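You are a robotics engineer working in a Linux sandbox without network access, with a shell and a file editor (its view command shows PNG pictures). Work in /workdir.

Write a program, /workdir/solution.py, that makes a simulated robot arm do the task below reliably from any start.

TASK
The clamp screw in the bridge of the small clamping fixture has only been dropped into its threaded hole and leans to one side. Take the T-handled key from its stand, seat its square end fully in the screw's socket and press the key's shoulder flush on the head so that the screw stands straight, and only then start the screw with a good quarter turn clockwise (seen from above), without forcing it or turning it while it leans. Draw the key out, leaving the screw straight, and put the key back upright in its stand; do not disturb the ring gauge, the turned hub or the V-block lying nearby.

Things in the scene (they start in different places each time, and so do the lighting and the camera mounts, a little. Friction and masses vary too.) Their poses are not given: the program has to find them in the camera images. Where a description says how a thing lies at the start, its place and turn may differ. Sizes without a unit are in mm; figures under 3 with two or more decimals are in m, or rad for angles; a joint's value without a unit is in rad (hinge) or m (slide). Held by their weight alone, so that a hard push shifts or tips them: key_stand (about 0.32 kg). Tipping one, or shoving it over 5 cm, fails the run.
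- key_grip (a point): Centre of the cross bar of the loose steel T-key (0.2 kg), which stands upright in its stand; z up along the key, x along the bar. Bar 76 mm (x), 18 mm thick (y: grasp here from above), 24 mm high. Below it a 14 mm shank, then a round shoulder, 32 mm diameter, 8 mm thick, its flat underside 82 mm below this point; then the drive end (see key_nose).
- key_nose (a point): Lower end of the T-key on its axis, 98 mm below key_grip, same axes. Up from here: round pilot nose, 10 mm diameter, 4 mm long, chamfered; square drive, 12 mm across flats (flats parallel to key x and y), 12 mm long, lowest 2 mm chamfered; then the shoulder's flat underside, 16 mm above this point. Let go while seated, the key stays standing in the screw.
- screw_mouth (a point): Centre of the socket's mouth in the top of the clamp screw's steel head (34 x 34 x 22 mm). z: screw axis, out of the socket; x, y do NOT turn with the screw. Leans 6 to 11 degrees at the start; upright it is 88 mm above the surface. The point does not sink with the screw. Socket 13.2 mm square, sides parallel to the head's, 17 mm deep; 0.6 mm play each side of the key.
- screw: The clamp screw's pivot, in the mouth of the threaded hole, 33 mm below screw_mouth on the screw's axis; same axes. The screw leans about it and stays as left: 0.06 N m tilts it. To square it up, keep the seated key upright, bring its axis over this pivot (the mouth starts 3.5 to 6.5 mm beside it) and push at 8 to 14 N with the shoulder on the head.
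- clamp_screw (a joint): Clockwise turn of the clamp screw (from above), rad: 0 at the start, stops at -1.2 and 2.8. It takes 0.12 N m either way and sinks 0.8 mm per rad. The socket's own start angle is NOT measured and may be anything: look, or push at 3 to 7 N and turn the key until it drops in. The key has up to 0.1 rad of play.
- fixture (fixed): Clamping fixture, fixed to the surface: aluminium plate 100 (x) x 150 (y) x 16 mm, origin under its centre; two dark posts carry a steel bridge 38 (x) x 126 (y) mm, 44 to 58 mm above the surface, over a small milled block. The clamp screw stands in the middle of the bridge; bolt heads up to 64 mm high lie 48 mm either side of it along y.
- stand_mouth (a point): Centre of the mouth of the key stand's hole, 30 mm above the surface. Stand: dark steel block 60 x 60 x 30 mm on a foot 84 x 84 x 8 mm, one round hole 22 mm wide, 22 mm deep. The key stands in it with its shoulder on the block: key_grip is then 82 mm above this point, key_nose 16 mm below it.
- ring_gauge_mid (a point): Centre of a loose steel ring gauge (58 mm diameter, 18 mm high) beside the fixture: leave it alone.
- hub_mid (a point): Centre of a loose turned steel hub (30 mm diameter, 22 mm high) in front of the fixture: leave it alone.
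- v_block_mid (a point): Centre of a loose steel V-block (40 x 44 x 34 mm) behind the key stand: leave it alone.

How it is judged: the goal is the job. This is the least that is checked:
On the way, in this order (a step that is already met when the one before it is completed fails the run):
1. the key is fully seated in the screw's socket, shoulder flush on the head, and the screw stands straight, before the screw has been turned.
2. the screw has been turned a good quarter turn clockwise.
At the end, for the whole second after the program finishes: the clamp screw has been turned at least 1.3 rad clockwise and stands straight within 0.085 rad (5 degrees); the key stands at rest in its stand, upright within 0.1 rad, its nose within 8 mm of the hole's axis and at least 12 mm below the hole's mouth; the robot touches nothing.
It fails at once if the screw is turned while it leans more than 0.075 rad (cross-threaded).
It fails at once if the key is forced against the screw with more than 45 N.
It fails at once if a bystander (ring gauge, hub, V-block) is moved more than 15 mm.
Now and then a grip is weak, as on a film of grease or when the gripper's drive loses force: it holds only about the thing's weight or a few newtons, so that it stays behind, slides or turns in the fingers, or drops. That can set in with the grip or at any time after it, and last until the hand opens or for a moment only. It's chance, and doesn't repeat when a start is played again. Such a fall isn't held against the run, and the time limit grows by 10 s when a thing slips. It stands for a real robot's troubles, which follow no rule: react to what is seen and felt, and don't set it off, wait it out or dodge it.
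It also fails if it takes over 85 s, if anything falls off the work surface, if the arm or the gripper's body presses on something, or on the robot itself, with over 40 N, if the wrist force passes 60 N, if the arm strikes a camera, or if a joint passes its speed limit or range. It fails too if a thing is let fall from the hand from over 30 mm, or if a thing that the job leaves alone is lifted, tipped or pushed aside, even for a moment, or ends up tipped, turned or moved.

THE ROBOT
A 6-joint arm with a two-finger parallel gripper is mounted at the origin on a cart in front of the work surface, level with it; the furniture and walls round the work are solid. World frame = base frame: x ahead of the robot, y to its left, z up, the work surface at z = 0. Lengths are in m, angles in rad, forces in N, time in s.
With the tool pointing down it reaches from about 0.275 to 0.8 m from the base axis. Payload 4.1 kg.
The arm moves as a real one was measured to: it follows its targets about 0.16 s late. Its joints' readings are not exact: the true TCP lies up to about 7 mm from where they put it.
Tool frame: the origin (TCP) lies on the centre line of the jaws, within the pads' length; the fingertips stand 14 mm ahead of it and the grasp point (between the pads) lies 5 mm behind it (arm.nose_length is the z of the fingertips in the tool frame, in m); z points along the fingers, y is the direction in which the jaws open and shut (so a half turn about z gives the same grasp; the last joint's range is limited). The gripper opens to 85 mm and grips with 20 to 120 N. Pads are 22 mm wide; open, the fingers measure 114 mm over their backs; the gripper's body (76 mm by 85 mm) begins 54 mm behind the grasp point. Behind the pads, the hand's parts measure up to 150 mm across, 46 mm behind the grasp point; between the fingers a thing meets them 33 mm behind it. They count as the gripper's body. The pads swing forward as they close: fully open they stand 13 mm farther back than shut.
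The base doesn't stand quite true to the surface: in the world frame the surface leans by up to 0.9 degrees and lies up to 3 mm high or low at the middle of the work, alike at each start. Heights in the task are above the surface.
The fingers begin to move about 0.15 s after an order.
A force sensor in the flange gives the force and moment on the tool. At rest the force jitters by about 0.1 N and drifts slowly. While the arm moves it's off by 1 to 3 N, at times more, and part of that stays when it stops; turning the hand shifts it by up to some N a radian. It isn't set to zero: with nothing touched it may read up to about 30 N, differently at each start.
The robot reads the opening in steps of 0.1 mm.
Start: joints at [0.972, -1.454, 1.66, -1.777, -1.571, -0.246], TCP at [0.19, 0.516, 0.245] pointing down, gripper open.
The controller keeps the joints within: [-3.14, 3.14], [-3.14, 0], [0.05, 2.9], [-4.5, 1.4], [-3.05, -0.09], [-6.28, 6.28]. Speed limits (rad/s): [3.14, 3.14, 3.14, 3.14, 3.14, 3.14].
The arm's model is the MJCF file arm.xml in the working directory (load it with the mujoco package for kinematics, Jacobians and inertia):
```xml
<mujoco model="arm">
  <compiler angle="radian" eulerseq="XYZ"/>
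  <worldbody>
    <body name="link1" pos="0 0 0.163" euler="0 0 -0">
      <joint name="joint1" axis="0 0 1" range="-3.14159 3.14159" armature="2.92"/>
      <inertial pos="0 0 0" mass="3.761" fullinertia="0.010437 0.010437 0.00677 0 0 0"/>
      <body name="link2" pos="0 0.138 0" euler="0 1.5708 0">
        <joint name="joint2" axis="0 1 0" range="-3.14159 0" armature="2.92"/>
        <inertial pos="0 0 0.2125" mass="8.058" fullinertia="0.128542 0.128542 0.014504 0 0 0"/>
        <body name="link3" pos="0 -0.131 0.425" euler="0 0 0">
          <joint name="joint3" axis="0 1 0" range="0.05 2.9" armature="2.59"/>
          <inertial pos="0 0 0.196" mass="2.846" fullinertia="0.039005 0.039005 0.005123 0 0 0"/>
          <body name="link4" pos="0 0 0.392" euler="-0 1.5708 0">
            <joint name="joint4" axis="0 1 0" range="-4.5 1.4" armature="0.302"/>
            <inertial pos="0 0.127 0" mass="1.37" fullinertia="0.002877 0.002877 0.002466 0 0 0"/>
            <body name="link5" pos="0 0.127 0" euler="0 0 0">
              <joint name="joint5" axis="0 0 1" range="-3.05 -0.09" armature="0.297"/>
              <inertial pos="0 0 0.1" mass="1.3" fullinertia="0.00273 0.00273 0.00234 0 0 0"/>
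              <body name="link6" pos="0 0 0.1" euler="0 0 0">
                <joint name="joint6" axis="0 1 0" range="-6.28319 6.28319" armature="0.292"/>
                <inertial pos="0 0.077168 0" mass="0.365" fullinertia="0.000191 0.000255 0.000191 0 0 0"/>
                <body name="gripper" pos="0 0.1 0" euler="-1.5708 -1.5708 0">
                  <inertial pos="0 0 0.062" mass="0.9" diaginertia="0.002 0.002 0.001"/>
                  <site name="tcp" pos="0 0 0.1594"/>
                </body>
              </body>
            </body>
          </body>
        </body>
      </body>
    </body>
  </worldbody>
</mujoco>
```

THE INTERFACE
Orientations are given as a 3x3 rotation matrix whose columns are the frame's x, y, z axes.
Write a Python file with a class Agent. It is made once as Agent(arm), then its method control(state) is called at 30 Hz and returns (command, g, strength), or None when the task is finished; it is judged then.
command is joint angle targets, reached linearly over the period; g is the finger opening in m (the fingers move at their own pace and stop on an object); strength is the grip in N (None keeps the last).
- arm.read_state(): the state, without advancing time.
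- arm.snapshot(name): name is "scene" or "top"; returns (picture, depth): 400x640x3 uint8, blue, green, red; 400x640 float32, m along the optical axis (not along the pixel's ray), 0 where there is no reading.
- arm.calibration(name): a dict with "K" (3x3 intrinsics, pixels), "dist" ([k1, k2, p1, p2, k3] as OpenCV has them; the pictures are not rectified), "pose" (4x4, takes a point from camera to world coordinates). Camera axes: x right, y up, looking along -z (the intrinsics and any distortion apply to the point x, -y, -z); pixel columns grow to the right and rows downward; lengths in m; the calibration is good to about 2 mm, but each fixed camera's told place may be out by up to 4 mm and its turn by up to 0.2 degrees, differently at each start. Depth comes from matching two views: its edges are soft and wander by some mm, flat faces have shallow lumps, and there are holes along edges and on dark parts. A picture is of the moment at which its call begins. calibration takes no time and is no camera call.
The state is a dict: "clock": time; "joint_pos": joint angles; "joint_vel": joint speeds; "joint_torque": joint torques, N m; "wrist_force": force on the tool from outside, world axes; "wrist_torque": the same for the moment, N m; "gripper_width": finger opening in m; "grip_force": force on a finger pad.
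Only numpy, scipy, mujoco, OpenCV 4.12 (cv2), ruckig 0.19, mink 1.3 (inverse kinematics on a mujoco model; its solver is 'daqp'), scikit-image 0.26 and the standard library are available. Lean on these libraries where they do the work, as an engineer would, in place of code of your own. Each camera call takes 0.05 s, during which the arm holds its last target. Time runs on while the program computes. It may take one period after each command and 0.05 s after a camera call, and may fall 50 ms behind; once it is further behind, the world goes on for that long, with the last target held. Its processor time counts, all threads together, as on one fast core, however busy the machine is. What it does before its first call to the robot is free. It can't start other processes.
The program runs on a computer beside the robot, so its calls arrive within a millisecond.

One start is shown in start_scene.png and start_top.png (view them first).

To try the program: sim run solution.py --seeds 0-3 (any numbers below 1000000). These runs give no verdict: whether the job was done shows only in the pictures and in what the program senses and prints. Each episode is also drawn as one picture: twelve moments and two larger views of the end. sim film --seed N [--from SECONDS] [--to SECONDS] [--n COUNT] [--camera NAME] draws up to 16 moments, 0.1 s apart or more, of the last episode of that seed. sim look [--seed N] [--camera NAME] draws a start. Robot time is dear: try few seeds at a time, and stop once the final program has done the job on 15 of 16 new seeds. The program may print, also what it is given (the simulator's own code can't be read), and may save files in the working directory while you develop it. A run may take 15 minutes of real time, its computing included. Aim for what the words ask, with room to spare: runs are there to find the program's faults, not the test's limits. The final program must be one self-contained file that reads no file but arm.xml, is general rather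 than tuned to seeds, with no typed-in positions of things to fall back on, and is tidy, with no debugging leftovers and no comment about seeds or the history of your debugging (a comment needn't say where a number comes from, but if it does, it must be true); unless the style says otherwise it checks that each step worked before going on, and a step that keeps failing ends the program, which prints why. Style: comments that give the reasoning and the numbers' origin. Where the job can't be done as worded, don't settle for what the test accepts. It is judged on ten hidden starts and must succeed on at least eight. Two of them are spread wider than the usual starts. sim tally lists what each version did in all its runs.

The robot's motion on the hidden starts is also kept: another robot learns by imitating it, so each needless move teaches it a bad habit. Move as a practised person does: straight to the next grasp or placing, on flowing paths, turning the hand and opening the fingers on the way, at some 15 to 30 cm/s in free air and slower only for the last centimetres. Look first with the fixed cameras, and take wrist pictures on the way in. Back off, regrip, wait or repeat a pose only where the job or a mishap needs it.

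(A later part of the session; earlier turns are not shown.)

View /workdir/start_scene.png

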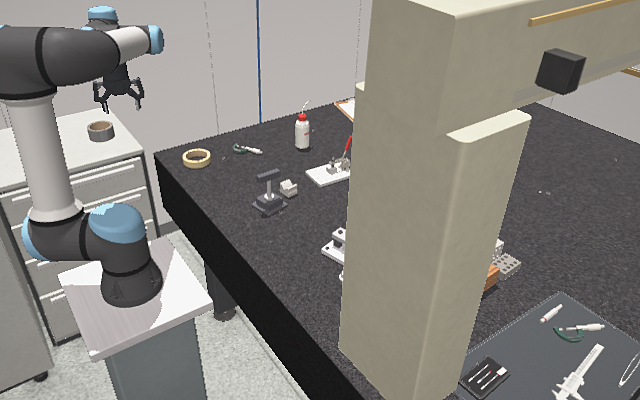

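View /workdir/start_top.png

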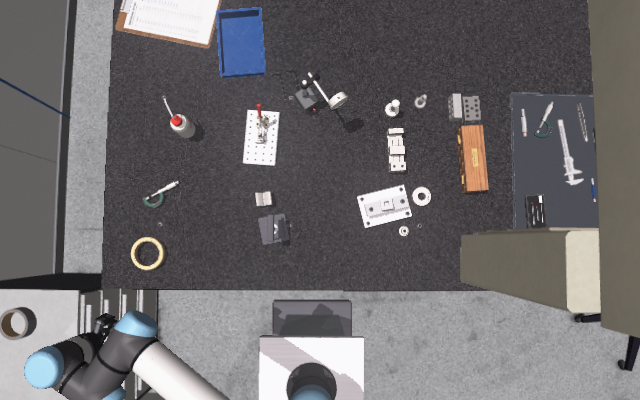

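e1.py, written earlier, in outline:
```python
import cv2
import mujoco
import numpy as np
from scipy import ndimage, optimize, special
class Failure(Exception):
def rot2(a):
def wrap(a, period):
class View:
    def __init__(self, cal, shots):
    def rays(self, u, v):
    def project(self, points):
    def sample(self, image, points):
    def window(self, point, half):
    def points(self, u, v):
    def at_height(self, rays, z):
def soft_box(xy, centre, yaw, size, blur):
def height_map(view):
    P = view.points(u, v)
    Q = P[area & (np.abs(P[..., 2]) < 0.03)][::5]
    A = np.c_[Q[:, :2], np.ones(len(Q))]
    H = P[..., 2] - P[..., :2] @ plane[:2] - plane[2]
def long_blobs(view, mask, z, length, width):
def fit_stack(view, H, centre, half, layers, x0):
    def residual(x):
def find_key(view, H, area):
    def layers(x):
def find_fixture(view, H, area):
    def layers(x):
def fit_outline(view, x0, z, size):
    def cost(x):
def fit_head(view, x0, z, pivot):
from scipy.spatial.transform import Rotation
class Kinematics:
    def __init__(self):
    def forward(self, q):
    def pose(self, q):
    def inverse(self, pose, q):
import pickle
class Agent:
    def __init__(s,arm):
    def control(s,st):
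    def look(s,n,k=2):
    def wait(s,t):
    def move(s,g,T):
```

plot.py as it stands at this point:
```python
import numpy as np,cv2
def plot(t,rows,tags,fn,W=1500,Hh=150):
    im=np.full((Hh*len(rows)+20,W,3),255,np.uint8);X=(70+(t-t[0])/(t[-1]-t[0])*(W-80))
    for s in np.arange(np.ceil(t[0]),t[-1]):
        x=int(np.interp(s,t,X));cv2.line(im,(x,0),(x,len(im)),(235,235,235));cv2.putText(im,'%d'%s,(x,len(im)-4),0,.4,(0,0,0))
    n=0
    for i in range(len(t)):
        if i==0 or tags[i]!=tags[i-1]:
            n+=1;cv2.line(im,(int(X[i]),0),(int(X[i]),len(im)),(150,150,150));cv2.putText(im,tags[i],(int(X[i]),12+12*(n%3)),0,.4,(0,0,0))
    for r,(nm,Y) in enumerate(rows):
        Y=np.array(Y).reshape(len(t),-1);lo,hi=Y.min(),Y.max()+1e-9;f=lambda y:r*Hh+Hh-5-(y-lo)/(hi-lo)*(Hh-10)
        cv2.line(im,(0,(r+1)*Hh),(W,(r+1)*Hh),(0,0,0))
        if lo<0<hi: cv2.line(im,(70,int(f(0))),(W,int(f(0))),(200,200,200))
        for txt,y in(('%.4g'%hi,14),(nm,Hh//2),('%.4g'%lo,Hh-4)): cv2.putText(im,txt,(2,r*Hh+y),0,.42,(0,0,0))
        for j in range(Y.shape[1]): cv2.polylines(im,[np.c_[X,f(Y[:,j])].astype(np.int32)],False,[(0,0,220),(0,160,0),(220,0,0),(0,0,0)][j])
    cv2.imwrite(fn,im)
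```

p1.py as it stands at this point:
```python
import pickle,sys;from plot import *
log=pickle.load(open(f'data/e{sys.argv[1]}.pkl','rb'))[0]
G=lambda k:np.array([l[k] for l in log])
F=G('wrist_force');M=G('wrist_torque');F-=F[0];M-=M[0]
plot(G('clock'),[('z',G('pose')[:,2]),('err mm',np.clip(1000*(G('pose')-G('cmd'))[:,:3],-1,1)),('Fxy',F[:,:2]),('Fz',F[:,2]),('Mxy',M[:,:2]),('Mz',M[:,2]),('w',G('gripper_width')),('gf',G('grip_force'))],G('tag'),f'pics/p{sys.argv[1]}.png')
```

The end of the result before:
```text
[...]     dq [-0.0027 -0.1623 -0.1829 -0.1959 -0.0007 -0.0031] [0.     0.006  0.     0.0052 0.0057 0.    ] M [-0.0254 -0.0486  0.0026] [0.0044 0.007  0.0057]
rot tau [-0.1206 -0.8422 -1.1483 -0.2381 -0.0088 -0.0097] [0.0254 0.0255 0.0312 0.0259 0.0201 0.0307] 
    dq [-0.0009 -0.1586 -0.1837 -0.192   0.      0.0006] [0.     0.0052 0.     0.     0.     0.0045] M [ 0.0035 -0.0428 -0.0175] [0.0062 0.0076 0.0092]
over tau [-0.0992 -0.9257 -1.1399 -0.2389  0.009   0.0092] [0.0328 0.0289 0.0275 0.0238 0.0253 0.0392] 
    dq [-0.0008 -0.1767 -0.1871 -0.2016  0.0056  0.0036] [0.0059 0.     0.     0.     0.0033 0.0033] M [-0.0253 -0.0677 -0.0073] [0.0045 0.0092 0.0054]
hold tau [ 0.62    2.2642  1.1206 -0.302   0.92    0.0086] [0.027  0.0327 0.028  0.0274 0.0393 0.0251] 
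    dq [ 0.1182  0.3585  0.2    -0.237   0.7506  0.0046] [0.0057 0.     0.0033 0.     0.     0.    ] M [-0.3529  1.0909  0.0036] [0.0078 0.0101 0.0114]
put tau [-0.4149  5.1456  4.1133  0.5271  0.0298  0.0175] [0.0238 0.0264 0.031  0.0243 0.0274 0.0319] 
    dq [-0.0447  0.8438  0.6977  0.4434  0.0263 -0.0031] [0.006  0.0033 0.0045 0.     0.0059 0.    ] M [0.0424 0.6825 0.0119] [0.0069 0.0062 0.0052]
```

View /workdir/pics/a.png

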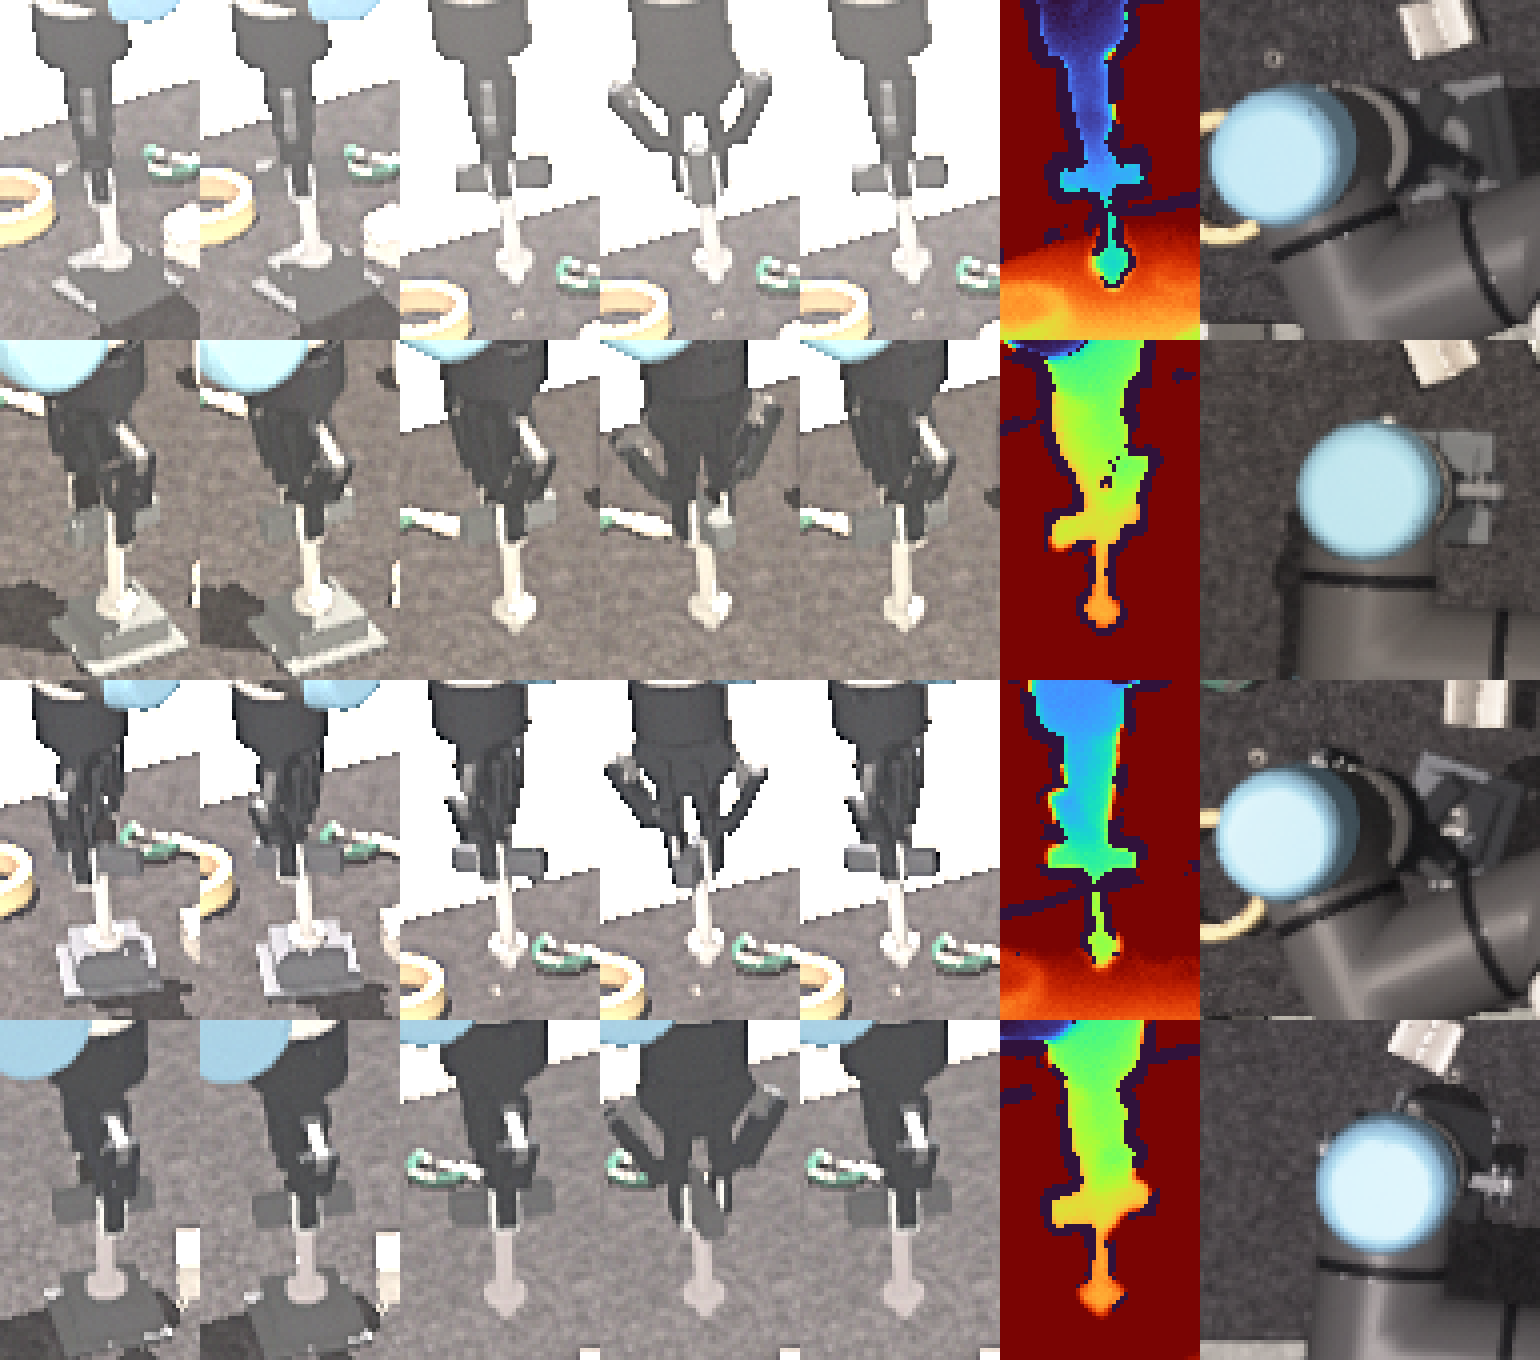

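```bash
cd /workdir; cat > v6.py <<'E'
from e1 import *
from plot import plot
np.set_printoptions(precision=2,suppress=True,linewidth=170)
K=Kinematics();T=[];C=[]
for i in range(4):
    log,pics=pickle.load(open(f'data/e{i}.pkl','rb'))
    G=lambda k:np.array([l[k] for l in log]);tag=G('tag');F=[]
    for l in log:
        K.data.qpos[:]=l['joint_pos'];mujoco.mj_forward(K.model,K.data)
        J=np.zeros((3,6));mujoco.mj_jac(K.model,K.data,J,None,l['pose'][:3]-[0,0,.09],7)
        F.append(np.linalg.lstsq(J.T,K.data.qfrc_bias-l['joint_torque'],rcond=None)[0])
    F=np.array(F);t=G('clock')
    if i==0: plot(t,[('Fx',np.clip(F[:,0],-4,4)),('Fy',np.clip(F[:,1],-4,4)),('Fz',np.clip(F[:,2],-5,5))],tag,'pics/q.png')
    s=np.isin(tag,['touch','hold'])&(t>27);M=G('wrist_torque')[s];M-=M[:10].mean(0)
    plot(t[s],[('z',G('pose')[s,2]),('F',F[s]-F[s][:10].mean(0)),('Mz',M[:,2])],tag[s],'pics/t.png',750,130);T.append(cv2.imread('pics/t.png'))
    row=[]
    for n in('start','hover','around','lifted','over'):
        V=View(**pics[n]['top']);p=K.pose(pics[n]['q'])[:3]+[0,0,.2594+.055]
        u,v=V.window(p,26);im=np.mean([x[0] for x in pics[n]['top']['shots']],0)[v,u]
        b=(im[...,0]-im[...,2]);m=b>np.percentile(b,90)*.5
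        lab,_=ndimage.label(m);m=ndimage.binary_fill_holes(lab==lab[26,26])
        xy=V.at_height(V.rays(u[m],v[m]),p[2]);print(i,n,(xy.mean(0)-p[:2])*1000,m.sum(),p)
        im=im.astype(np.uint8);row.append(cv2.resize(np.hstack([im,im*m[...,None]]),(300,150),interpolation=0))
    C.append(np.hstack(row))
cv2.imwrite('pics/a.png',np.vstack([cv2.imread('pics/q.png'),np.hstack(T[:2]),np.hstack(T[2:])]+C[:2]))
E
python v6.py
```

View /workdir/pics/a.png

```text
0 start [ 6.54 -6.53] 1323 [0.19 0.52 0.56]
0 hover [ 2.57 -2.81] 1095 [0.44 0.33 0.47]
0 around [ 2.28 -2.22] 1012 [0.44 0.33 0.42]
0 lifted [ 2.81 -2.55] 1227 [0.43 0.33 0.52]
0 over [2.45 6.46] 1151 [ 0.49 -0.09  0.51]
1 start [ 1.38 -5.32] 1326 [0.19 0.52 0.56]
1 hover [-2.97  4.34] 1071 [0.48 0.09 0.47]
1 around [-3.17  4.62] 966 [0.48 0.09 0.42]
1 lifted [-2.79  4.11] 1179 [0.48 0.09 0.52]
1 over [-4.69  8.63] 1102 [ 0.61 -0.05  0.51]
2 start [ 1.99 -3.04] 1094 [0.19 0.52 0.56]
2 hover [ 0.41 -0.74] 1008 [0.44 0.32 0.47]
2 around [ 1.42 -1.51] 962 [0.44 0.32 0.42]
2 lifted [0.42 0.34] 1064 [0.44 0.32 0.52]
2 over [1.31 7.93] 1057 [ 0.61 -0.14  0.51]
3 start [-1.15 -9.52] 1117 [0.19 0.52 0.56]
3 hover [ 0.31 -2.03] 1051 [0.43 0.08 0.47]
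3 around [ 0.27 -2.07] 959 [0.43 0.08 0.42]
3 lifted [ 0.71 -1.79] 1161 [0.43 0.08 0.52]
3 over [-0.74  0.54] 2809 [ 0.45 -0.13  0.51]
```

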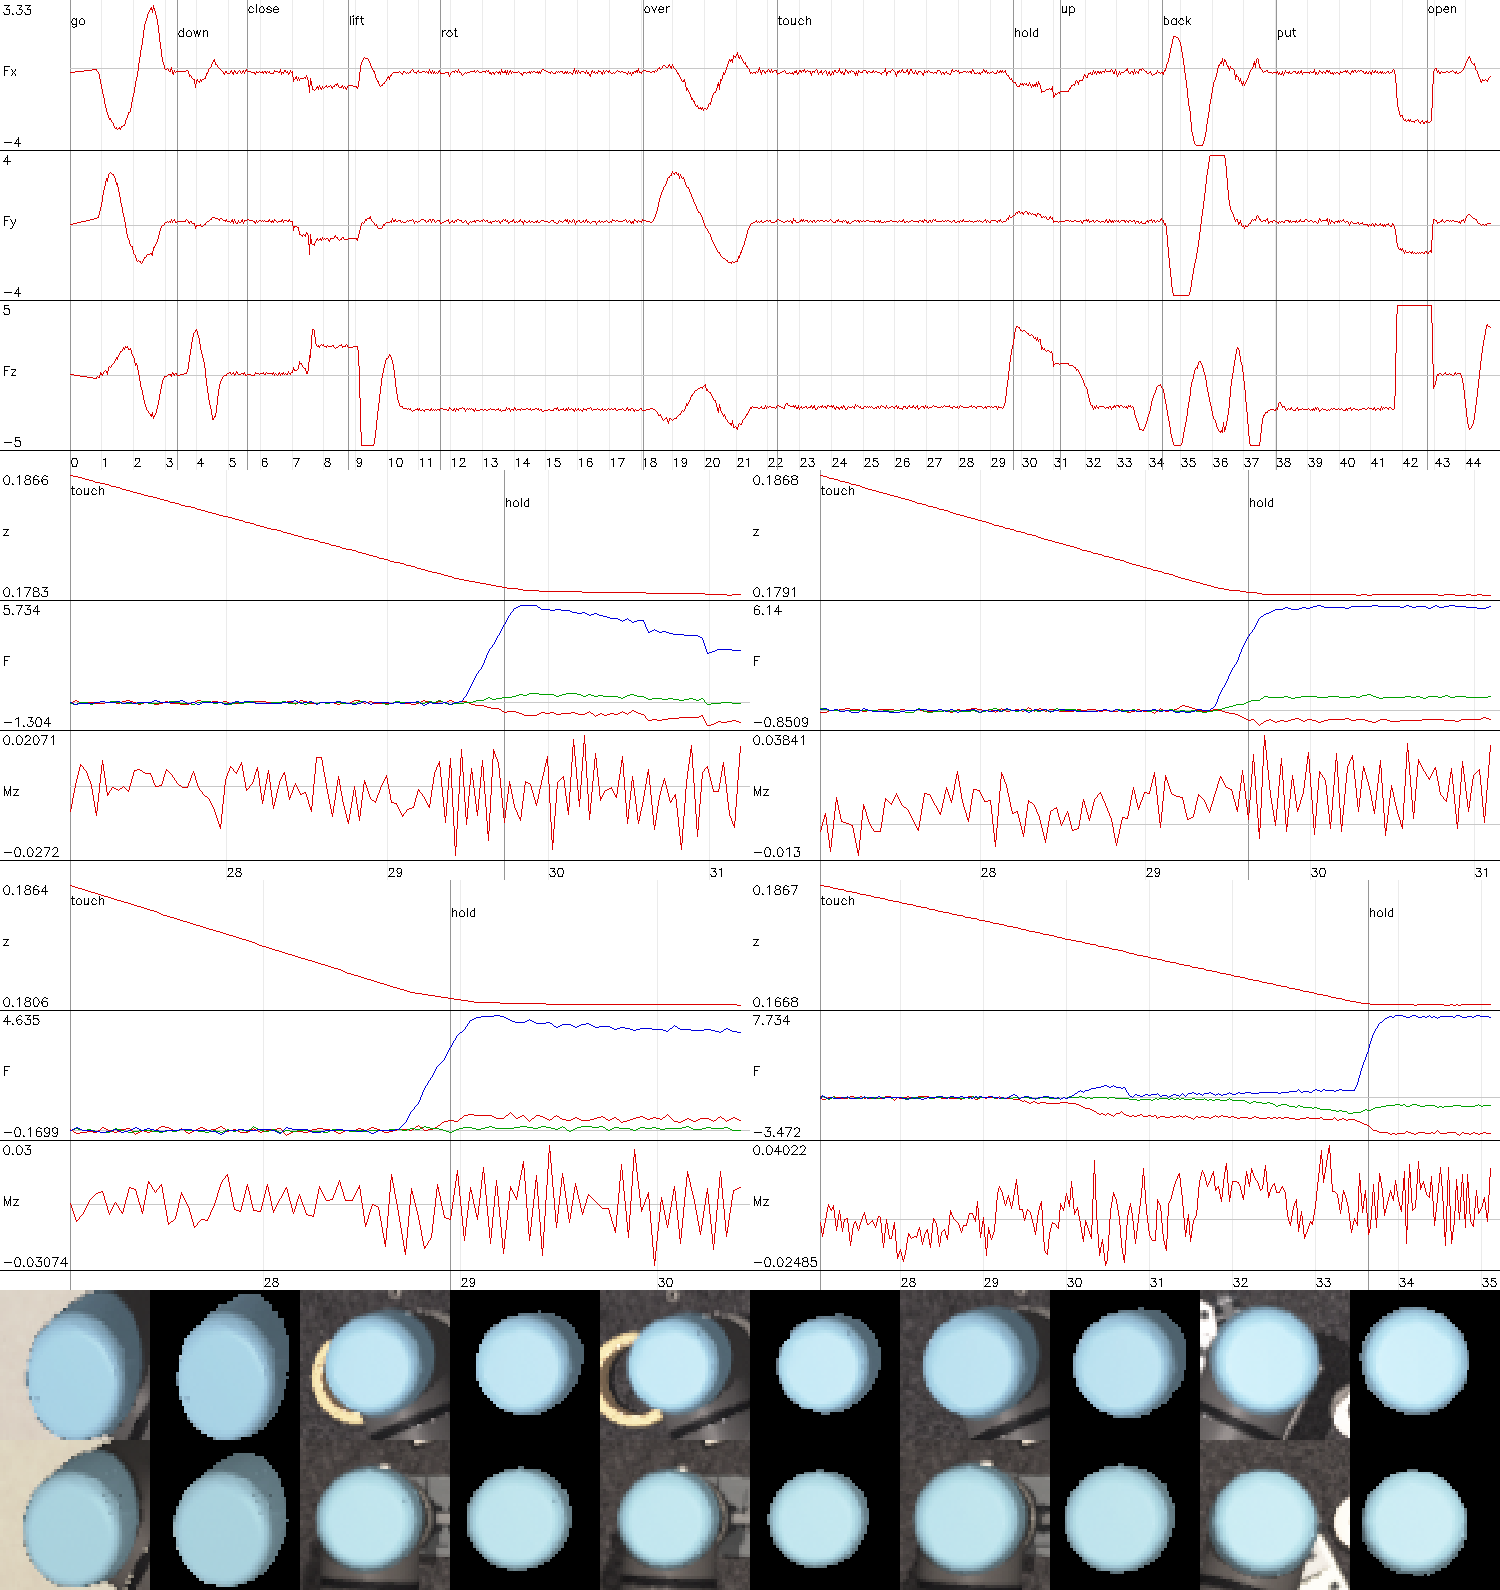

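```bash
cd /workdir; cat > v7.py <<'E'
from e1 import *
np.set_printoptions(precision=2,suppress=True,linewidth=170)
K=Kinematics();C=[];OB=[]
ang=np.linspace(0,2*np.pi,48,endpoint=False);N=np.c_[np.cos(ang),np.sin(ang)]
for i in range(4):
    log,pics=pickle.load(open(f'data/e{i}.pkl','rb'));row=[]
    for n in('start','hover','around','lifted','over'):
        V=View(**pics[n]['top']);w=K.pose(pics[n]['q'])[:3]+[0,0,.2594];p=w+[0,0,.04]
        u,v=V.window(p,30);im=pics[n]['top']['shots'][0][0][v,u].astype(float)
        b=(np.minimum(im[...,0],im[...,1])-im[...,2])/(im[...,1]+20)
        m=ndimage.binary_opening(b>.08);lab,_=ndimage.label(m);m=lab==np.argmax(np.bincount(lab.ravel())[1:])+1
        xy=V.at_height(V.rays(u[m],v[m]),p[2])-p[:2];sup=(xy@N.T).max(0)
        par=(p[:2]-V.eye[:2])/(V.eye[2]-p[2]);OB.append((i,n,sup,par,p))
        print(i,n,'top',1000*(np.nanpercentile(V.points(u[m],v[m])[:,2],70)-w[2]).round(4),np.percentile(b[m],[20,50,80]),'c',1000*sup@N/24,'r',sup.mean().round(4),par)
        g=cv2.cvtColor(np.clip(b*800+50,0,255).astype(np.uint8),cv2.COLOR_GRAY2BGR)
        row.append(cv2.resize(np.hstack([im.astype(np.uint8),g]),(300,150),interpolation=0))
    C.append(np.hstack(row))
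    G=lambda k:np.array([l[k] for l in log]);s=np.nonzero(G('tag')=='close')[0];F=[]
    for j in s:
        l=log[j];K.data.qpos[:]=l['joint_pos'];mujoco.mj_forward(K.model,K.data)
        J=np.zeros((3,6));mujoco.mj_jac(K.model,K.data,J,None,l['pose'][:3],7)
        F.append(np.linalg.lstsq(J.T,K.data.qfrc_bias-l['joint_torque'],rcond=None)[0])
    F=np.array(F);F-=F[:10].mean(0);ax=rot2(l['pose'][3])[:,1];print(ax,'\n',G('gripper_width')[s][24:60]*1000,'\n',(F[:,:2]@ax)[24:60])
cv2.imwrite('pics/a.png',np.vstack(C))
E
python v7.py
```

View /workdir/pics/a.png

```text
0 start top 55.599999999999994 [0.17 0.18 0.18] c [2.85 1.12] r 0.0414 [-0.31  0.57]
0 hover top 55.5 [0.14 0.15 0.18] c [2.24 1.71] r 0.0398 [-0.04  0.34]
0 around top 55.300000000000004 [0.13 0.14 0.18] c [2.   2.36] r 0.0399 [-0.04  0.32]
0 lifted top 55.300000000000004 [0.15 0.16 0.18] c [2.2 2.1] r 0.04 [-0.04  0.35]
0 over top 55.7 [0.12 0.13 0.18] c [3.18 5.  ] r 0.0383 [ 0.02 -0.08]
[-0.46 -0.89] 
 [37.34 36.71 35.98 35.36 34.63 34.01 33.28 32.66 31.93 31.3  30.58 29.85 29.22 28.5  27.87 27.14 26.52 25.79 25.17 24.44 23.82 23.09 22.46 21.74 21.11 20.38 19.76 19.03
 18.41 17.89 17.58 17.26 16.95 16.85 16.85 16.85] 
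 [ 0.04 -0.03  0.09 -0.09  0.1  -0.06 -0.1  -0.02 -0.03  0.09 -0.   -0.06  0.03  0.03  0.81  0.53  0.43  0.65  0.52  1.09  1.    1.04  1.08  0.98  1.03  1.11  0.79  0.94
  1.06  2.47  1.    1.56  1.85  1.94  1.64  1.59]
1 start top 55.4 [0.17 0.17 0.18] c [-2.89  3.07] r 0.0414 [-0.32  0.59]
1 hover top 54.199999999999996 [0.14 0.15 0.17] c [-2.91  5.83] r 0.0387 [0.   0.11]
1 around top 54.0 [0.14 0.14 0.17] c [-3.13  6.02] r 0.0386 [0.   0.11]
1 lifted top 54.300000000000004 [0.14 0.15 0.17] c [-2.64  5.74] r 0.0387 [0.   0.12]
1 over top 53.8 [0.12 0.13 0.17] c [-2.71  8.57] r 0.038 [ 0.13 -0.03]
[0.05 1.  ] 
 [37.34 36.71 35.98 35.36 34.63 34.01 33.28 32.66 31.93 31.3  30.58 29.85 29.22 28.5  27.87 27.14 26.52 25.79 25.17 24.44 23.82 23.09 22.46 21.74 21.11 20.38 19.76 19.14
 18.62 18.1  17.58 17.26 16.95 16.85 16.85 16.85] 
 [-0.01  0.07 -0.06 -0.28 -0.43 -0.41 -0.32 -0.32 -0.42 -0.44 -0.34 -0.38 -0.47 -0.58 -0.85 -0.9  -1.05 -1.   -1.04 -0.95 -1.2  -1.28 -1.12 -1.02 -1.11 -0.94 -0.87 -0.9
 -1.43 -0.64 -0.18 -0.95 -0.88 -0.74 -0.68 -0.57]
2 start top 53.0 [0.13 0.15 0.17] c [1.55 1.19] r 0.0412 [-0.29  0.58]
2 hover top 53.1 [0.1  0.13 0.17] c [1.46 2.79] r 0.0399 [-0.02  0.33]
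2 around top 52.3 [0.1  0.12 0.17] c [1.35 2.64] r 0.0399 [-0.02  0.32]
2 lifted top 53.400000000000006 [0.1  0.13 0.17] c [1.76 2.45] r 0.0398 [-0.02  0.35]
2 over top 52.5 [0.15 0.15 0.18] c [3.44 5.81] r 0.0381 [ 0.15 -0.11]
[-0.7  -0.71] 
 [37.34 36.71 35.98 35.36 34.63 34.01 33.28 32.66 31.93 31.3  30.58 29.85 29.22 28.5  27.87 27.14 26.52 25.79 25.17 24.44 23.82 23.09 22.46 21.74 21.11 20.38 19.76 19.03
 18.41 17.89 17.58 17.26 16.95 16.85 16.85 16.85] 
 [-0.07  0.    0.03 -0.03  0.1   0.03  0.02 -0.02 -0.09 -0.01 -0.14  0.03 -0.1  -0.07  0.03  0.41  0.5   0.54  0.66  0.56  0.42  0.46  0.51  0.63  0.41  0.61  0.48  0.89
  0.88  1.81  0.76  1.29  1.68  1.72  1.05  1.11]
3 start top 55.599999999999994 [0.17 0.18 0.18] c [-1.15 -3.33] r 0.0412 [-0.31  0.58]
3 hover top 57.0 [0.09 0.12 0.18] c [ 0.12 -1.01] r 0.0393 [-0.05  0.1 ]
3 around top 57.2 [0.09 0.12 0.18] c [-0.07 -1.12] r 0.0392 [-0.05  0.1 ]
3 lifted top 57.4 [0.1  0.13 0.18] c [ 0.29 -0.89] r 0.0392 [-0.05  0.11]
3 over top 56.599999999999994 [0.12 0.17 0.18] c [1.54 2.02] r 0.0383 [-0.03 -0.1 ]
[0.23 0.97] 
 [37.34 36.71 35.98 35.36 34.63 34.01 33.28 32.66 31.93 31.3  30.58 29.85 29.22 28.5  27.87 27.14 26.52 25.79 25.17 24.44 23.82 23.09 22.46 21.74 21.11 20.38 19.76 19.03
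 18.41 17.78 17.47 17.26 16.95 16.74 16.74 16.74] 
 [-0.07  0.03  0.08  0.09 -0.1  -0.01  0.02 -0.08  0.09 -0.   -0.08  0.09 -0.13  0.1   0.03 -0.06  0.06  0.2   0.04 -0.01  0.05  0.04  0.1  -0.1   0.09  0.17  0.08 -0.2
 -0.34 -0.13 -0.36 -0.14 -0.27 -0.29 -0.05 -0.25]
```

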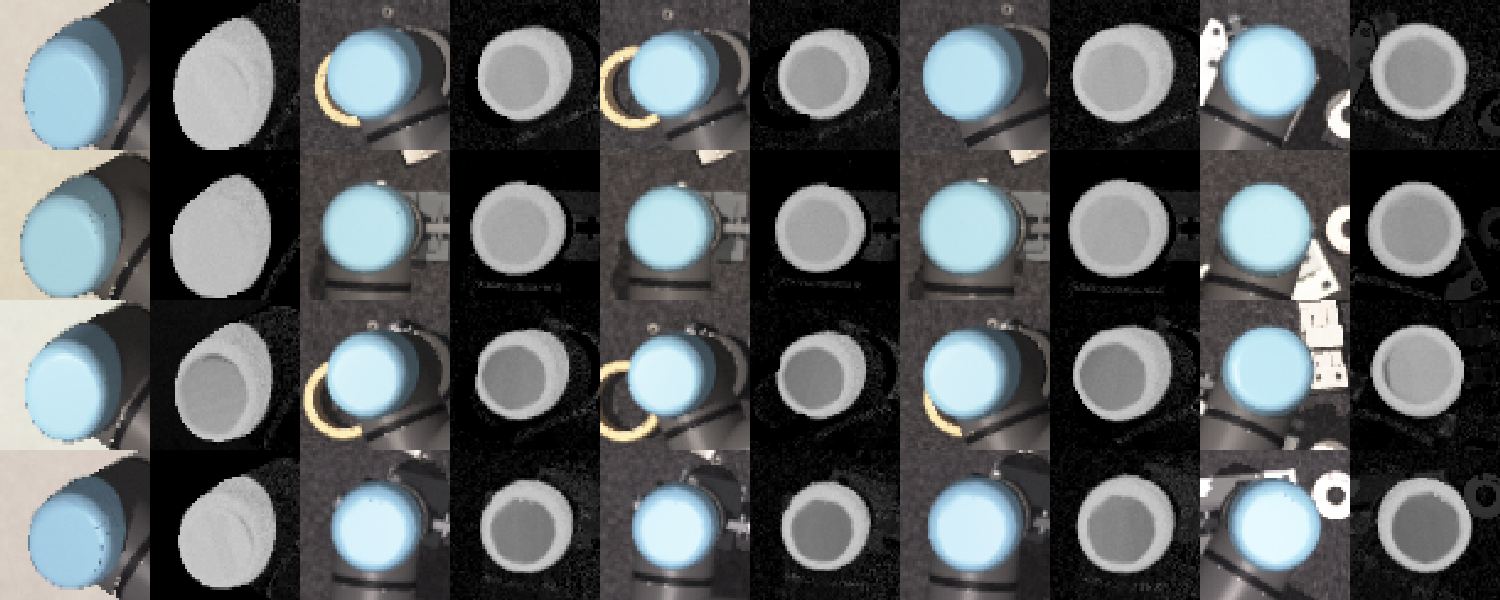

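```bash
cd /workdir; cat > ag.py <<'E'

from collections import deque
UP = np.array([0, 0, 1.0, 0])
TURN = np.array([0, 0, 0, 1.0])

class Slip(Exception):
    pass

def cap_offset(cal, shot, tcp):
    view = View(cal, [shot])
    rim = tcp + [0, 0, 0.2594 + 0.044]
    u, v = view.window(rim, 30)
    b, g, r = shot[0][v, u].astype(float).transpose(2, 0, 1)
    labels, n = ndimage.label(ndimage.binary_opening((np.minimum(b, g) - r) / (g + 20) > 0.08))
    if n == 0:
        return None
    cap = labels == 1 + np.argmax(np.bincount(labels.ravel())[1:])
    xy = view.at_height(view.rays(u[cap], v[cap]), rim[2]) - rim[:2]
    a = np.linspace(0, 2 * np.pi, 72, endpoint=False)
    normals = np.c_[np.cos(a), np.sin(a)]
    normals = normals[normals @ (rim - view.eye)[:2] > -0.04]
    reach = (xy @ normals.T).max(0) - 0.038
    offset = np.linalg.lstsq(normals, reach, rcond=None)[0]
    print('cap', offset * 1000, np.std(normals @ offset - reach) * 1000)
    return offset if np.std(normals @ offset - reach) < 0.001 and np.hypot(*offset) < 0.02 else None


class Agent:
    def __init__(self, arm):
        self.arm = arm
        self.kin = Kinematics()
        self.job = None
        self.states = deque(maxlen=3)
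        self.strokes = []
        self.give = np.zeros(4)
        self.gives = deque([self.give.copy()] * 8, maxlen=8)
        self.loads = deque(maxlen=8)
        self.zero = np.zeros(4)
        self.opening = 0.085
        self.offset = np.zeros(2)
        self.tag = ''

    def control(self, state):
        self.sense(state)
        if self.job is None:
            self.q = state["joint_pos"].copy()
            self.plan = self.kin.pose(self.q)
            self.job = self.run()
        try:
            next(self.job)
        except StopIteration:
            return None
        except Failure as why:
            print("Stopped:", why)
            return None
        for stroke in self.strokes:
            self.plan += stroke.pop(0)
        self.strokes = [s for s in self.strokes if s]
        self.gives.append(self.give.copy())
        self.q = self.kin.inverse(self.plan + self.give, self.q)
        return self.q, self.opening, 100

    def sense(self, state):
        self.state = state
        self.states.append(state)
        self.pos = self.kin.pose(state["joint_pos"])[:3]
        if len(self.states) == 3:
            a, b, c = self.states
            t1, t2 = b["clock"] - a["clock"], c["clock"] - b["clock"]
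            v1, v2 = (b["joint_pos"] - a["joint_pos"]) / t1, (c["joint_pos"] - b["joint_pos"]) / t2
            K = self.kin
            K.data.qpos[:] = b["joint_pos"]; K.data.qvel[:] = (v1 + v2) / 2; K.data.qacc[:] = 2 * (v2 - v1) / (t1 + t2)
            mujoco.mj_inverse(K.model, K.data)
            tau = K.data.qfrc_inverse - b["joint_torque"]
            J = np.zeros((6, 6))
            mujoco.mj_jac(K.model, K.data, J[:3], J[3:], K.data.site_xpos[0] - [0, 0, 0.08], K.model.site_bodyid[0])
            self.loads.append(np.linalg.lstsq(J[[0, 1, 2, 5]].T, tau, rcond=None)[0])
            self.load = self.loads[-1] - self.zero

    def mean_load(self):
        return np.mean(self.loads, 0) - self.zero

    def goal(self):
        return self.plan + self.give + sum(np.sum(s, 0) for s in self.strokes)

    def stroke(self, change, seconds):
        t = np.linspace(0, 1, round(seconds / DT) + 1)
        self.strokes.append(list(np.outer(np.diff(t ** 3 * (10 - 15 * t + 6 * t * t)), change)))

    def wait(self, seconds):
        for _ in range(round(seconds / DT)):
            yield

    def comply(self, push, feed=0.0, sideways=True):
        reached = np.mean(list(self.gives)[1:6], 0)
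        if sideways:
            self.give[:2] += 0.5 * (reached[:2] + self.load[:2] / 5000 - self.give[:2])
        if push is None:
            return
        if feed and self.load[2] < 0.3 * push:
            self.give[2] -= feed * DT
        else:
            self.give[2] += 0.5 * (reached[2] + (self.load[2] - push) / 10000 - self.give[2])

    def correct(self, seconds):
        tcp = self.kin.pose(self.arm.read_state()["joint_pos"])[:3]
        offset = cap_offset(self.arm.calibration("top"), self.arm.snapshot("top"), tcp)
        if offset is not None:
            self.stroke([*(self.offset - offset), 0, 0], seconds)
            self.offset = offset

    def run(self):
        V = View(self.arm.calibration("top"), [self.arm.snapshot("top") for _ in range(4)])
        H, area, plane = height_map(V)
        k = find_key(V, H, area)[0][0]; x = find_fixture(V, H, area)[0][0]
        pivot = fit_outline(V, x[:3], .016, (.15, .1))[:2]
        stand = fit_outline(V, k[[0, 1, 3]], .008, (.084, .084))[:2]
        mouth, a = fit_head(V, x[3:6], .087, pivot)
        print('stand', stand, 'pivot', pivot, 'lean', (mouth - pivot) * 1000, a)
        yield
        self.tag = 'go'
        d = np.r_[stand - self.plan[:2], 0, wrap(k[2] - self.plan[3], np.pi)]
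        T = max(0.6 + np.hypot(*d[:2]) / 0.3, abs(d[3]) / 1.0)
        self.stroke(d + UP * (0.165 - self.plan[2]), T)
        self.opening = 0.05
        yield from self.wait(T - 0.2)
        self.correct(0.5)
        self.stroke(UP * (0.102 - 0.165), 0.9)
        yield from self.wait(0.9)
        self.tag = 'close'
        for g in np.r_[np.linspace(.045, .028, 5), np.linspace(.027, .016, 12)]:
            self.opening = g
            yield
        self.opening = 0
        yield from self.wait(0.3)
        home = self.goal()
        top = home[2] + 0.074 + plane[:2] @ (pivot - stand)
        self.tag = 'lift'
        self.stroke(UP * (top + 0.014 - home[2]), 1.2)
        yield from self.wait(0.45)
        d = np.r_[mouth - self.offset - home[:2], 0, wrap(a - home[3], np.pi / 2)]
        T = 0.7 + np.hypot(*d[:2]) / 0.3
        self.stroke(d, T)
        yield from self.wait(T - 0.1)
        self.tag = 'hover'
        self.correct(0.4)
        self.stroke(UP * -0.008, 0.4)
        for _ in range(20):
            self.give[2] -= 0.003 * DT
            yield
        self.zero = np.median(self.loads, 0)
        print('zero', self.zero)
        aim = self.goal()
        depth = lambda: top - self.pos[2]
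        self.top = top
        self.tag = 'touch'
        n = 0
        while depth() < 0.008 and n < 6:
            self.comply(4, 0.005)
            n = n + 1 if self.load[2] > 3 else 0
            yield
        print('stall', depth() * 1000, self.load)
        if depth() < 0.0025:
            self.tag = 'spiral'
            th = 0; last = np.zeros(2)
            while depth() < 0.0025:
                r = 0.001 + 0.003 * th / (2 * np.pi)
                if r > 0.009: raise Failure('no socket')
                th += 0.007 * DT / r
                p = min(1, th) * r * np.array([np.cos(th), np.sin(th)])
                self.plan[:2] += p - last; last = p
                self.comply(3, 0.005, False)
                yield
            print('found', (self.pos[:2] - aim[:2]) * 1000)
            self.stroke([*(self.pos[:2] - self.goal()[:2]), 0, 0], 0.1)
        self.tag = 'twist'
        ends = [0.2, -0.25, 0.8, -0.8]
        while depth() < 0.008:
            self.comply(5, 0.005)
            if self.load[2] > 3.5:
                rest = aim[3] + ends[0] - self.plan[3]
                if abs(rest) < 0.01 or self.mean_load()[3] * np.sign(rest) < -0.05:
                    ends.pop(0)
                    if not ends: raise Failure('no drop')
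                else:
                    self.plan[3] += np.sign(rest) * 0.25 * DT
            yield
        print('in', (self.goal() - aim) * 1000)
        self.tag = 'seat'
        self.stroke([*(pivot - mouth), 0, 0], 1.3)
        n = 0
        for _ in range(200):
            self.comply(12, 0.006)
            n = n + 1 if self.load[2] > 10.5 and np.hypot(*self.load[:2]) < 0.6 else 0
            if n > 8: break
            if depth() > 0.022: raise Failure('slid')
            yield
        seat = self.goal()
        print('seated', depth() * 1000, 'pivot err', (seat[:2] + self.offset - pivot) * 1000, n)
        self.tag = 'turn'
        self.stroke(-1.8 * (TURN + 0.0008 * UP), 2.6)
        for _ in range(82):
            self.comply(11)
            yield
        print('turned', depth() * 1000, (self.goal() - seat) * 1000)
        self.tag = 'ease'
        self.stroke(0.07 * TURN, 0.3)
        for _ in range(10):
            self.comply(8)
            yield
        end = self.goal()
        ecc = np.linalg.solve(rot2(seat[3]) - rot2(end[3]), end[:2] - seat[:2]); print('ecc', ecc * 1000)
        self.tag = 'draw'
        self.stroke(UP * 0.034, 1.2)
        for _ in range(26):
            self.comply(None)
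            yield
        self.tag = 'back'
        to = home[:2] + (rot2(home[3]) - rot2(end[3])) @ ecc
        d = np.r_[to - self.goal()[:2], 0, 0]
        T = 0.7 + np.hypot(*d[:2]) / 0.3
        self.stroke(d, T)
        yield from self.wait(T - 0.55)
        self.stroke(UP * (home[2] + 0.020 - self.goal()[2]), 0.9)
        yield from self.wait(0.8)
        self.tag = 'put'
        n = 0
        while n < 3:
            self.comply(4, 0.02 if self.pos[2] > home[2] + 0.006 else 0.006)
            n = n + 1 if self.load[2] > 2 else 0
            if self.pos[2] < home[2] - 0.01: raise Failure('lost')
            yield
        print('put', (self.pos[2] - home[2]) * 1000, (self.goal()[:2] - to) * 1000)
        self.tag = 'open'
        self.opening = 0.05
        yield from self.wait(0.3)
        self.stroke(UP * 0.06, 0.7)
        yield from self.wait(0.9)
E
cat > wrap.py <<'E'

import pickle as _p
np.set_printoptions(precision=3,suppress=True)
_A=Agent
class _Arm:
    def __init__(s,a): s.a=a;s.shots=[]
    def __getattr__(s,n): return getattr(s.a,n)
    def snapshot(s,n):
        st=s.a.read_state();r=s.a.snapshot(n);s.shots.append((n,st,s.a.calibration(n),r));return r
class Agent(_A):
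    def __init__(s,arm): super().__init__(_Arm(arm));s._log=[]
    def control(s,st):
        r=super().control(st)
        g=s.job;names=[]
        while g is not None and hasattr(g,'gi_code'): names.append(g.gi_code.co_name);g=g.gi_yieldfrom
        names=[n for n in names if n not in('wait','run','hold','carry')]
        s._log.append(dict(st,cmd=s.plan+s.give,pos=s.pos,load=getattr(s,'load',np.zeros(4)),tag=getattr(s,'tag',names[-1] if names else '')))
        if r is None:
            n='data/r_%d.pkl'%(abs(s._log[0]['wrist_force'][0])*1e5);print('LOG',n);_p.dump((s._log,s.arm.shots[:30]),open(n,'wb'))
        return r
E
cat > go.sh <<'E'
sim run $1 --seeds $2 > out.txt 2>&1
python - <<'P'
import re,os
for l in open('out.txt'):
    m=re.match(r'seed (\d+):',l)
    if m:s=m[1]
    if 'LOG' in l: os.rename(l.split()[1],f'data/r{s}.pkl')
    elif 'drawn' not in l and 'printed:' not in l: print(l.replace('(forces smoothed over 0.04 s; joint_speed as a share of its limit)',''),end='')
P
E
cat > p2.py <<'E'
import pickle,sys;from plot import *
log=pickle.load(open(f'data/r{sys.argv[1]}.pkl','rb'))[0]
if len(sys.argv)>2: log=[l for l in log if float(sys.argv[2])<l['clock']<float(sys.argv[3])]
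G=lambda k:np.array([l[k] for l in log]);L=G('load');P=G('pos');m=np.median(P,0)
plot(G('clock'),[('z',P[:,2]),('xy mm',np.clip(1000*(P-m)[:,:2],-8,8)),('yaw',G('cmd')[:,3]),('Fxy',np.clip(L[:,:2],-6,6)),('Fz',np.clip(L[:,2],-6,25)),('Mz',np.convolve(L[:,3],np.ones(4)/4,'same')),('w',np.clip(G('gripper_width'),.014,.022)),('gf',G('grip_force'))],G('tag'),f'pics/p{sys.argv[1]}.png',1300,110)
E
cat vis.py kin.py ag.py wrap.py > t.py; bash go.sh t.py 0-3; python p2.py 0; python p2.py 2
```

View /workdir/pics/p0.png

```text
seed 0: ran (22.34 s, 0.41 s of it while the program computed)
  peaks : {'wrist_N': 9.87, 'joint_speed': 0.72}
    stand [0.435 0.328] pivot [ 0.494 -0.091] lean [1.176 3.938] 0.31741899520204775
    cap [0.415 3.33 ] 0.6637535030570827
    cap [2.993 5.56 ] 0.4071532035211414
    zero [-0.055  0.247 -2.237  0.03 ]
    stall 8.136433455259716 [-0.232  0.134  0.079 -0.06 ]
    in [ -0.386  -0.1   -12.667   0.   ]
    seated 16.290459853524315 pivot err [-1.188  0.634] 9
    turned 17.55802939130288 [   -0.299    -0.349    -1.185 -1800.   ]
    ecc [-0.04  0.29]
    put 0.07438765224895838 [-0.552 -0.362]
seed 1: ran (15.37 s, 0.43 s of it while the program computed)
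  peaks : {'wrist_N': 3.5, 'joint_speed': 0.33}
    stand [0.482 0.092] pivot [ 0.605 -0.055] lean [1.244 3.709] 2.086286533570255
    cap [-3.262  6.025] 0.4511242066198236
    cap [-3.667  8.759] 0.3505977784232103
    zero [-0.254  0.227 -1.497  0.021]
    stall 7.512716560583693 [-0.734 -0.004  4.388  0.052]
    Stopped: no drop
seed 2: ran (23.32 s, 0.46 s of it while the program computed)
  peaks : {'wrist_N': 9.65, 'joint_speed': 0.61}
    stand [0.442 0.316] pivot [ 0.603 -0.142] lean [5.885 1.978] 1.116719149854219
    cap [-0.192  3.919] 0.583954438575542
    cap [2.637 6.688] 0.5073223855433139
    zero [-0.05   0.138 -2.026  0.017]
    stall 8.156915226440603 [-0.989 -0.471  0.151 -0.043]
    in [ -1.96    0.346 -12.635   0.   ]
    seated 15.170492182011358 pivot err [-3.393  0.025] 9
    turned 16.448171833039734 [    1.025     0.297    -1.199 -1800.   ]
    ecc [-0.79   0.042]
    put 0.16027718924452317 [-0.498 -0.072]
seed 3: ran (21.58 s, 0.42 s of it while the program computed)
  peaks : {'wrist_N': 10.46, 'joint_speed': 0.41}
    stand [0.429 0.079] pivot [ 0.45  -0.133] lean [0.284 3.691] 1.6461621466218543
    cap [-0.818 -0.018] 0.41376688013360174
    cap [0.956 1.991] 0.5393795247490891
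    zero [-0.158  0.275 -1.961  0.026]
    stall 8.127027703624279 [-0.114  0.367 -0.074 -0.02 ]
    in [ -0.185   0.821 -12.667   0.   ]
    seated 16.598937384523587 pivot err [-0.882  2.187] 9
    turned 17.87432405491915 [   -0.392     0.019    -1.212 -1800.   ]
    ecc [-0.135  0.114]
    put 0.1692679036273681 [-0.577 -0.19 ]
4 run
```

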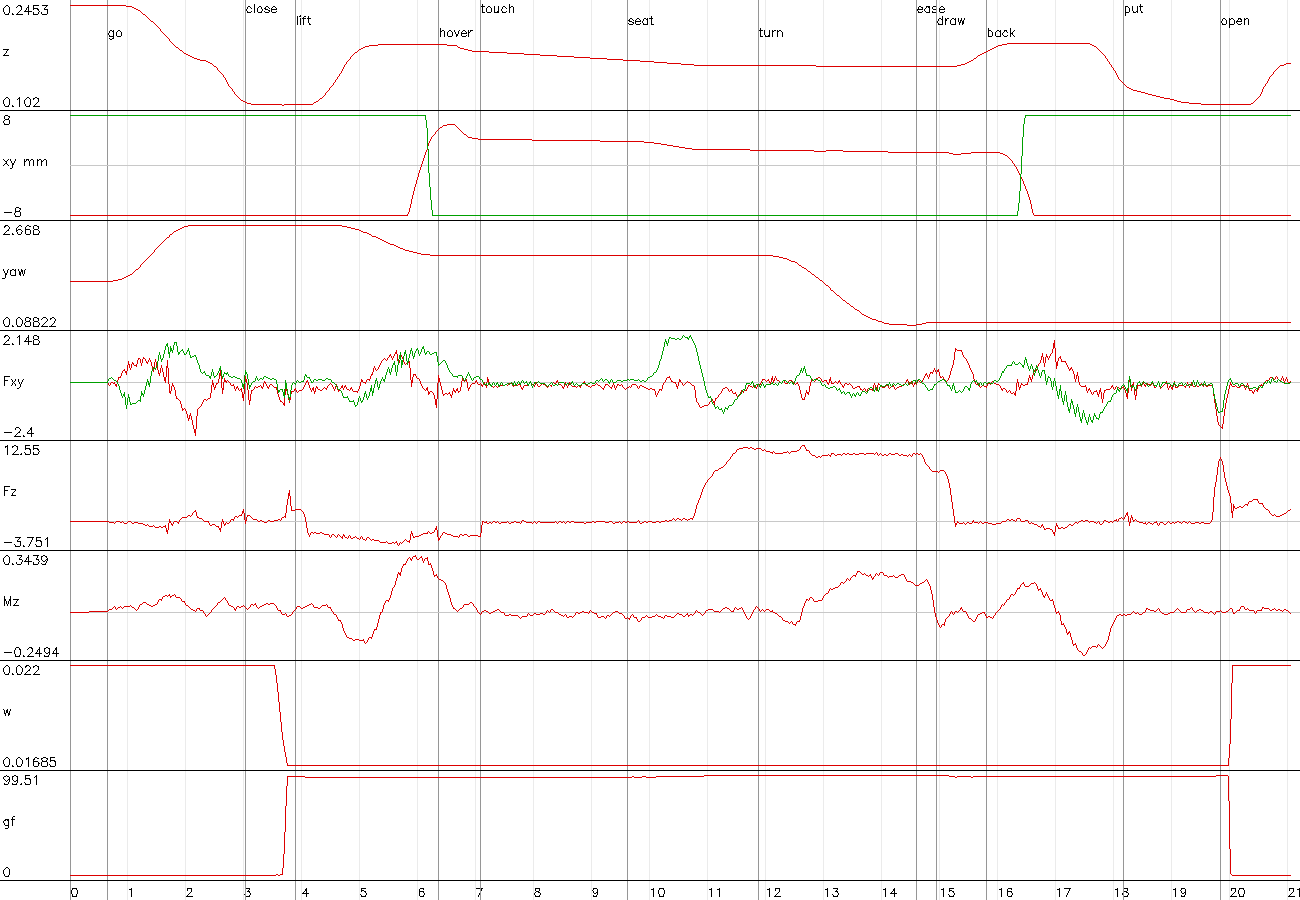

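```bash
cd /workdir; python p2.py 1; cat > v8.py <<'E'
from e1 import *
np.set_printoptions(precision=3,suppress=True,linewidth=170)
K=Kinematics()
for i in (0,2,3):
    log=pickle.load(open(f'data/r{i}.pkl','rb'))[0]
    G=lambda k:np.array([l[k] for l in log]);t=G('clock');q=G('joint_pos');tq=G('joint_torque')
    v=np.diff(q,axis=0)/np.diff(t)[:,None];a=2*np.diff(v,axis=0)/(t[2:]-t[:-2])[:,None];v=(v[1:]+v[:-1])/2;R=[];I=[]
    for j in range(len(a)):
        K.data.qpos[:]=q[j+1];K.data.qvel[:]=v[j];K.data.qacc[:]=a[j];mujoco.mj_inverse(K.model,K.data);R.append(K.data.qfrc_inverse-tq[j+1]);I.append(K.data.qfrc_inverse-K.data.qfrc_bias)
    R=np.array(R);s=np.isin(G('tag')[1:-1],['go','back']);bk=(G('tag')[1:-1]=='back')*1.
    for k in range(6):
        A=ndimage.uniform_filter1d(np.c_[a[:,k],v[:,k],bk,np.ones(len(a))][s],5,axis=0);y=ndimage.uniform_filter1d(R[s,k],5);c=np.linalg.lstsq(A,y,rcond=None)[0];print(i,k,c,np.std(A@c-y).round(3))
E
python v8.py
```

View /workdir/pics/p1.png

```text
0 0 [ 0.915 -0.483 -0.001  0.178] 0.05
0 1 [ 0.879 -0.42   1.108  0.024] 0.07
0 2 [ 0.637 -0.447  1.175  0.022] 0.028
0 3 [ 0.102 -0.048  0.263 -0.006] 0.017
0 4 [ -1.096 -15.557   0.005   0.005] 0.018
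0 5 [ 0.079 -0.037  0.001 -0.004] 0.017
2 0 [ 0.914 -0.451 -0.021  0.19 ] 0.051
2 1 [ 0.863 -0.734  1.103  0.027] 0.048
2 2 [ 0.629 -0.412  1.063  0.024] 0.033
2 3 [ 0.096 -0.041  0.222  0.006] 0.012
2 4 [ 0.784  9.174 -0.003  0.005] 0.017
2 5 [ 0.077 -0.047  0.008 -0.007] 0.015
3 0 [ 0.929 -0.457 -0.022  0.141] 0.035
3 1 [ 0.889 -0.859  0.905 -0.038] 0.045
3 2 [ 0.629 -0.445  1.079  0.047] 0.033
3 3 [ 0.088 -0.099  0.229  0.002] 0.012
3 4 [-1.785 -8.025 -0.007  0.006] 0.018
3 5 [ 0.076 -0.024  0.001 -0.003] 0.012
```

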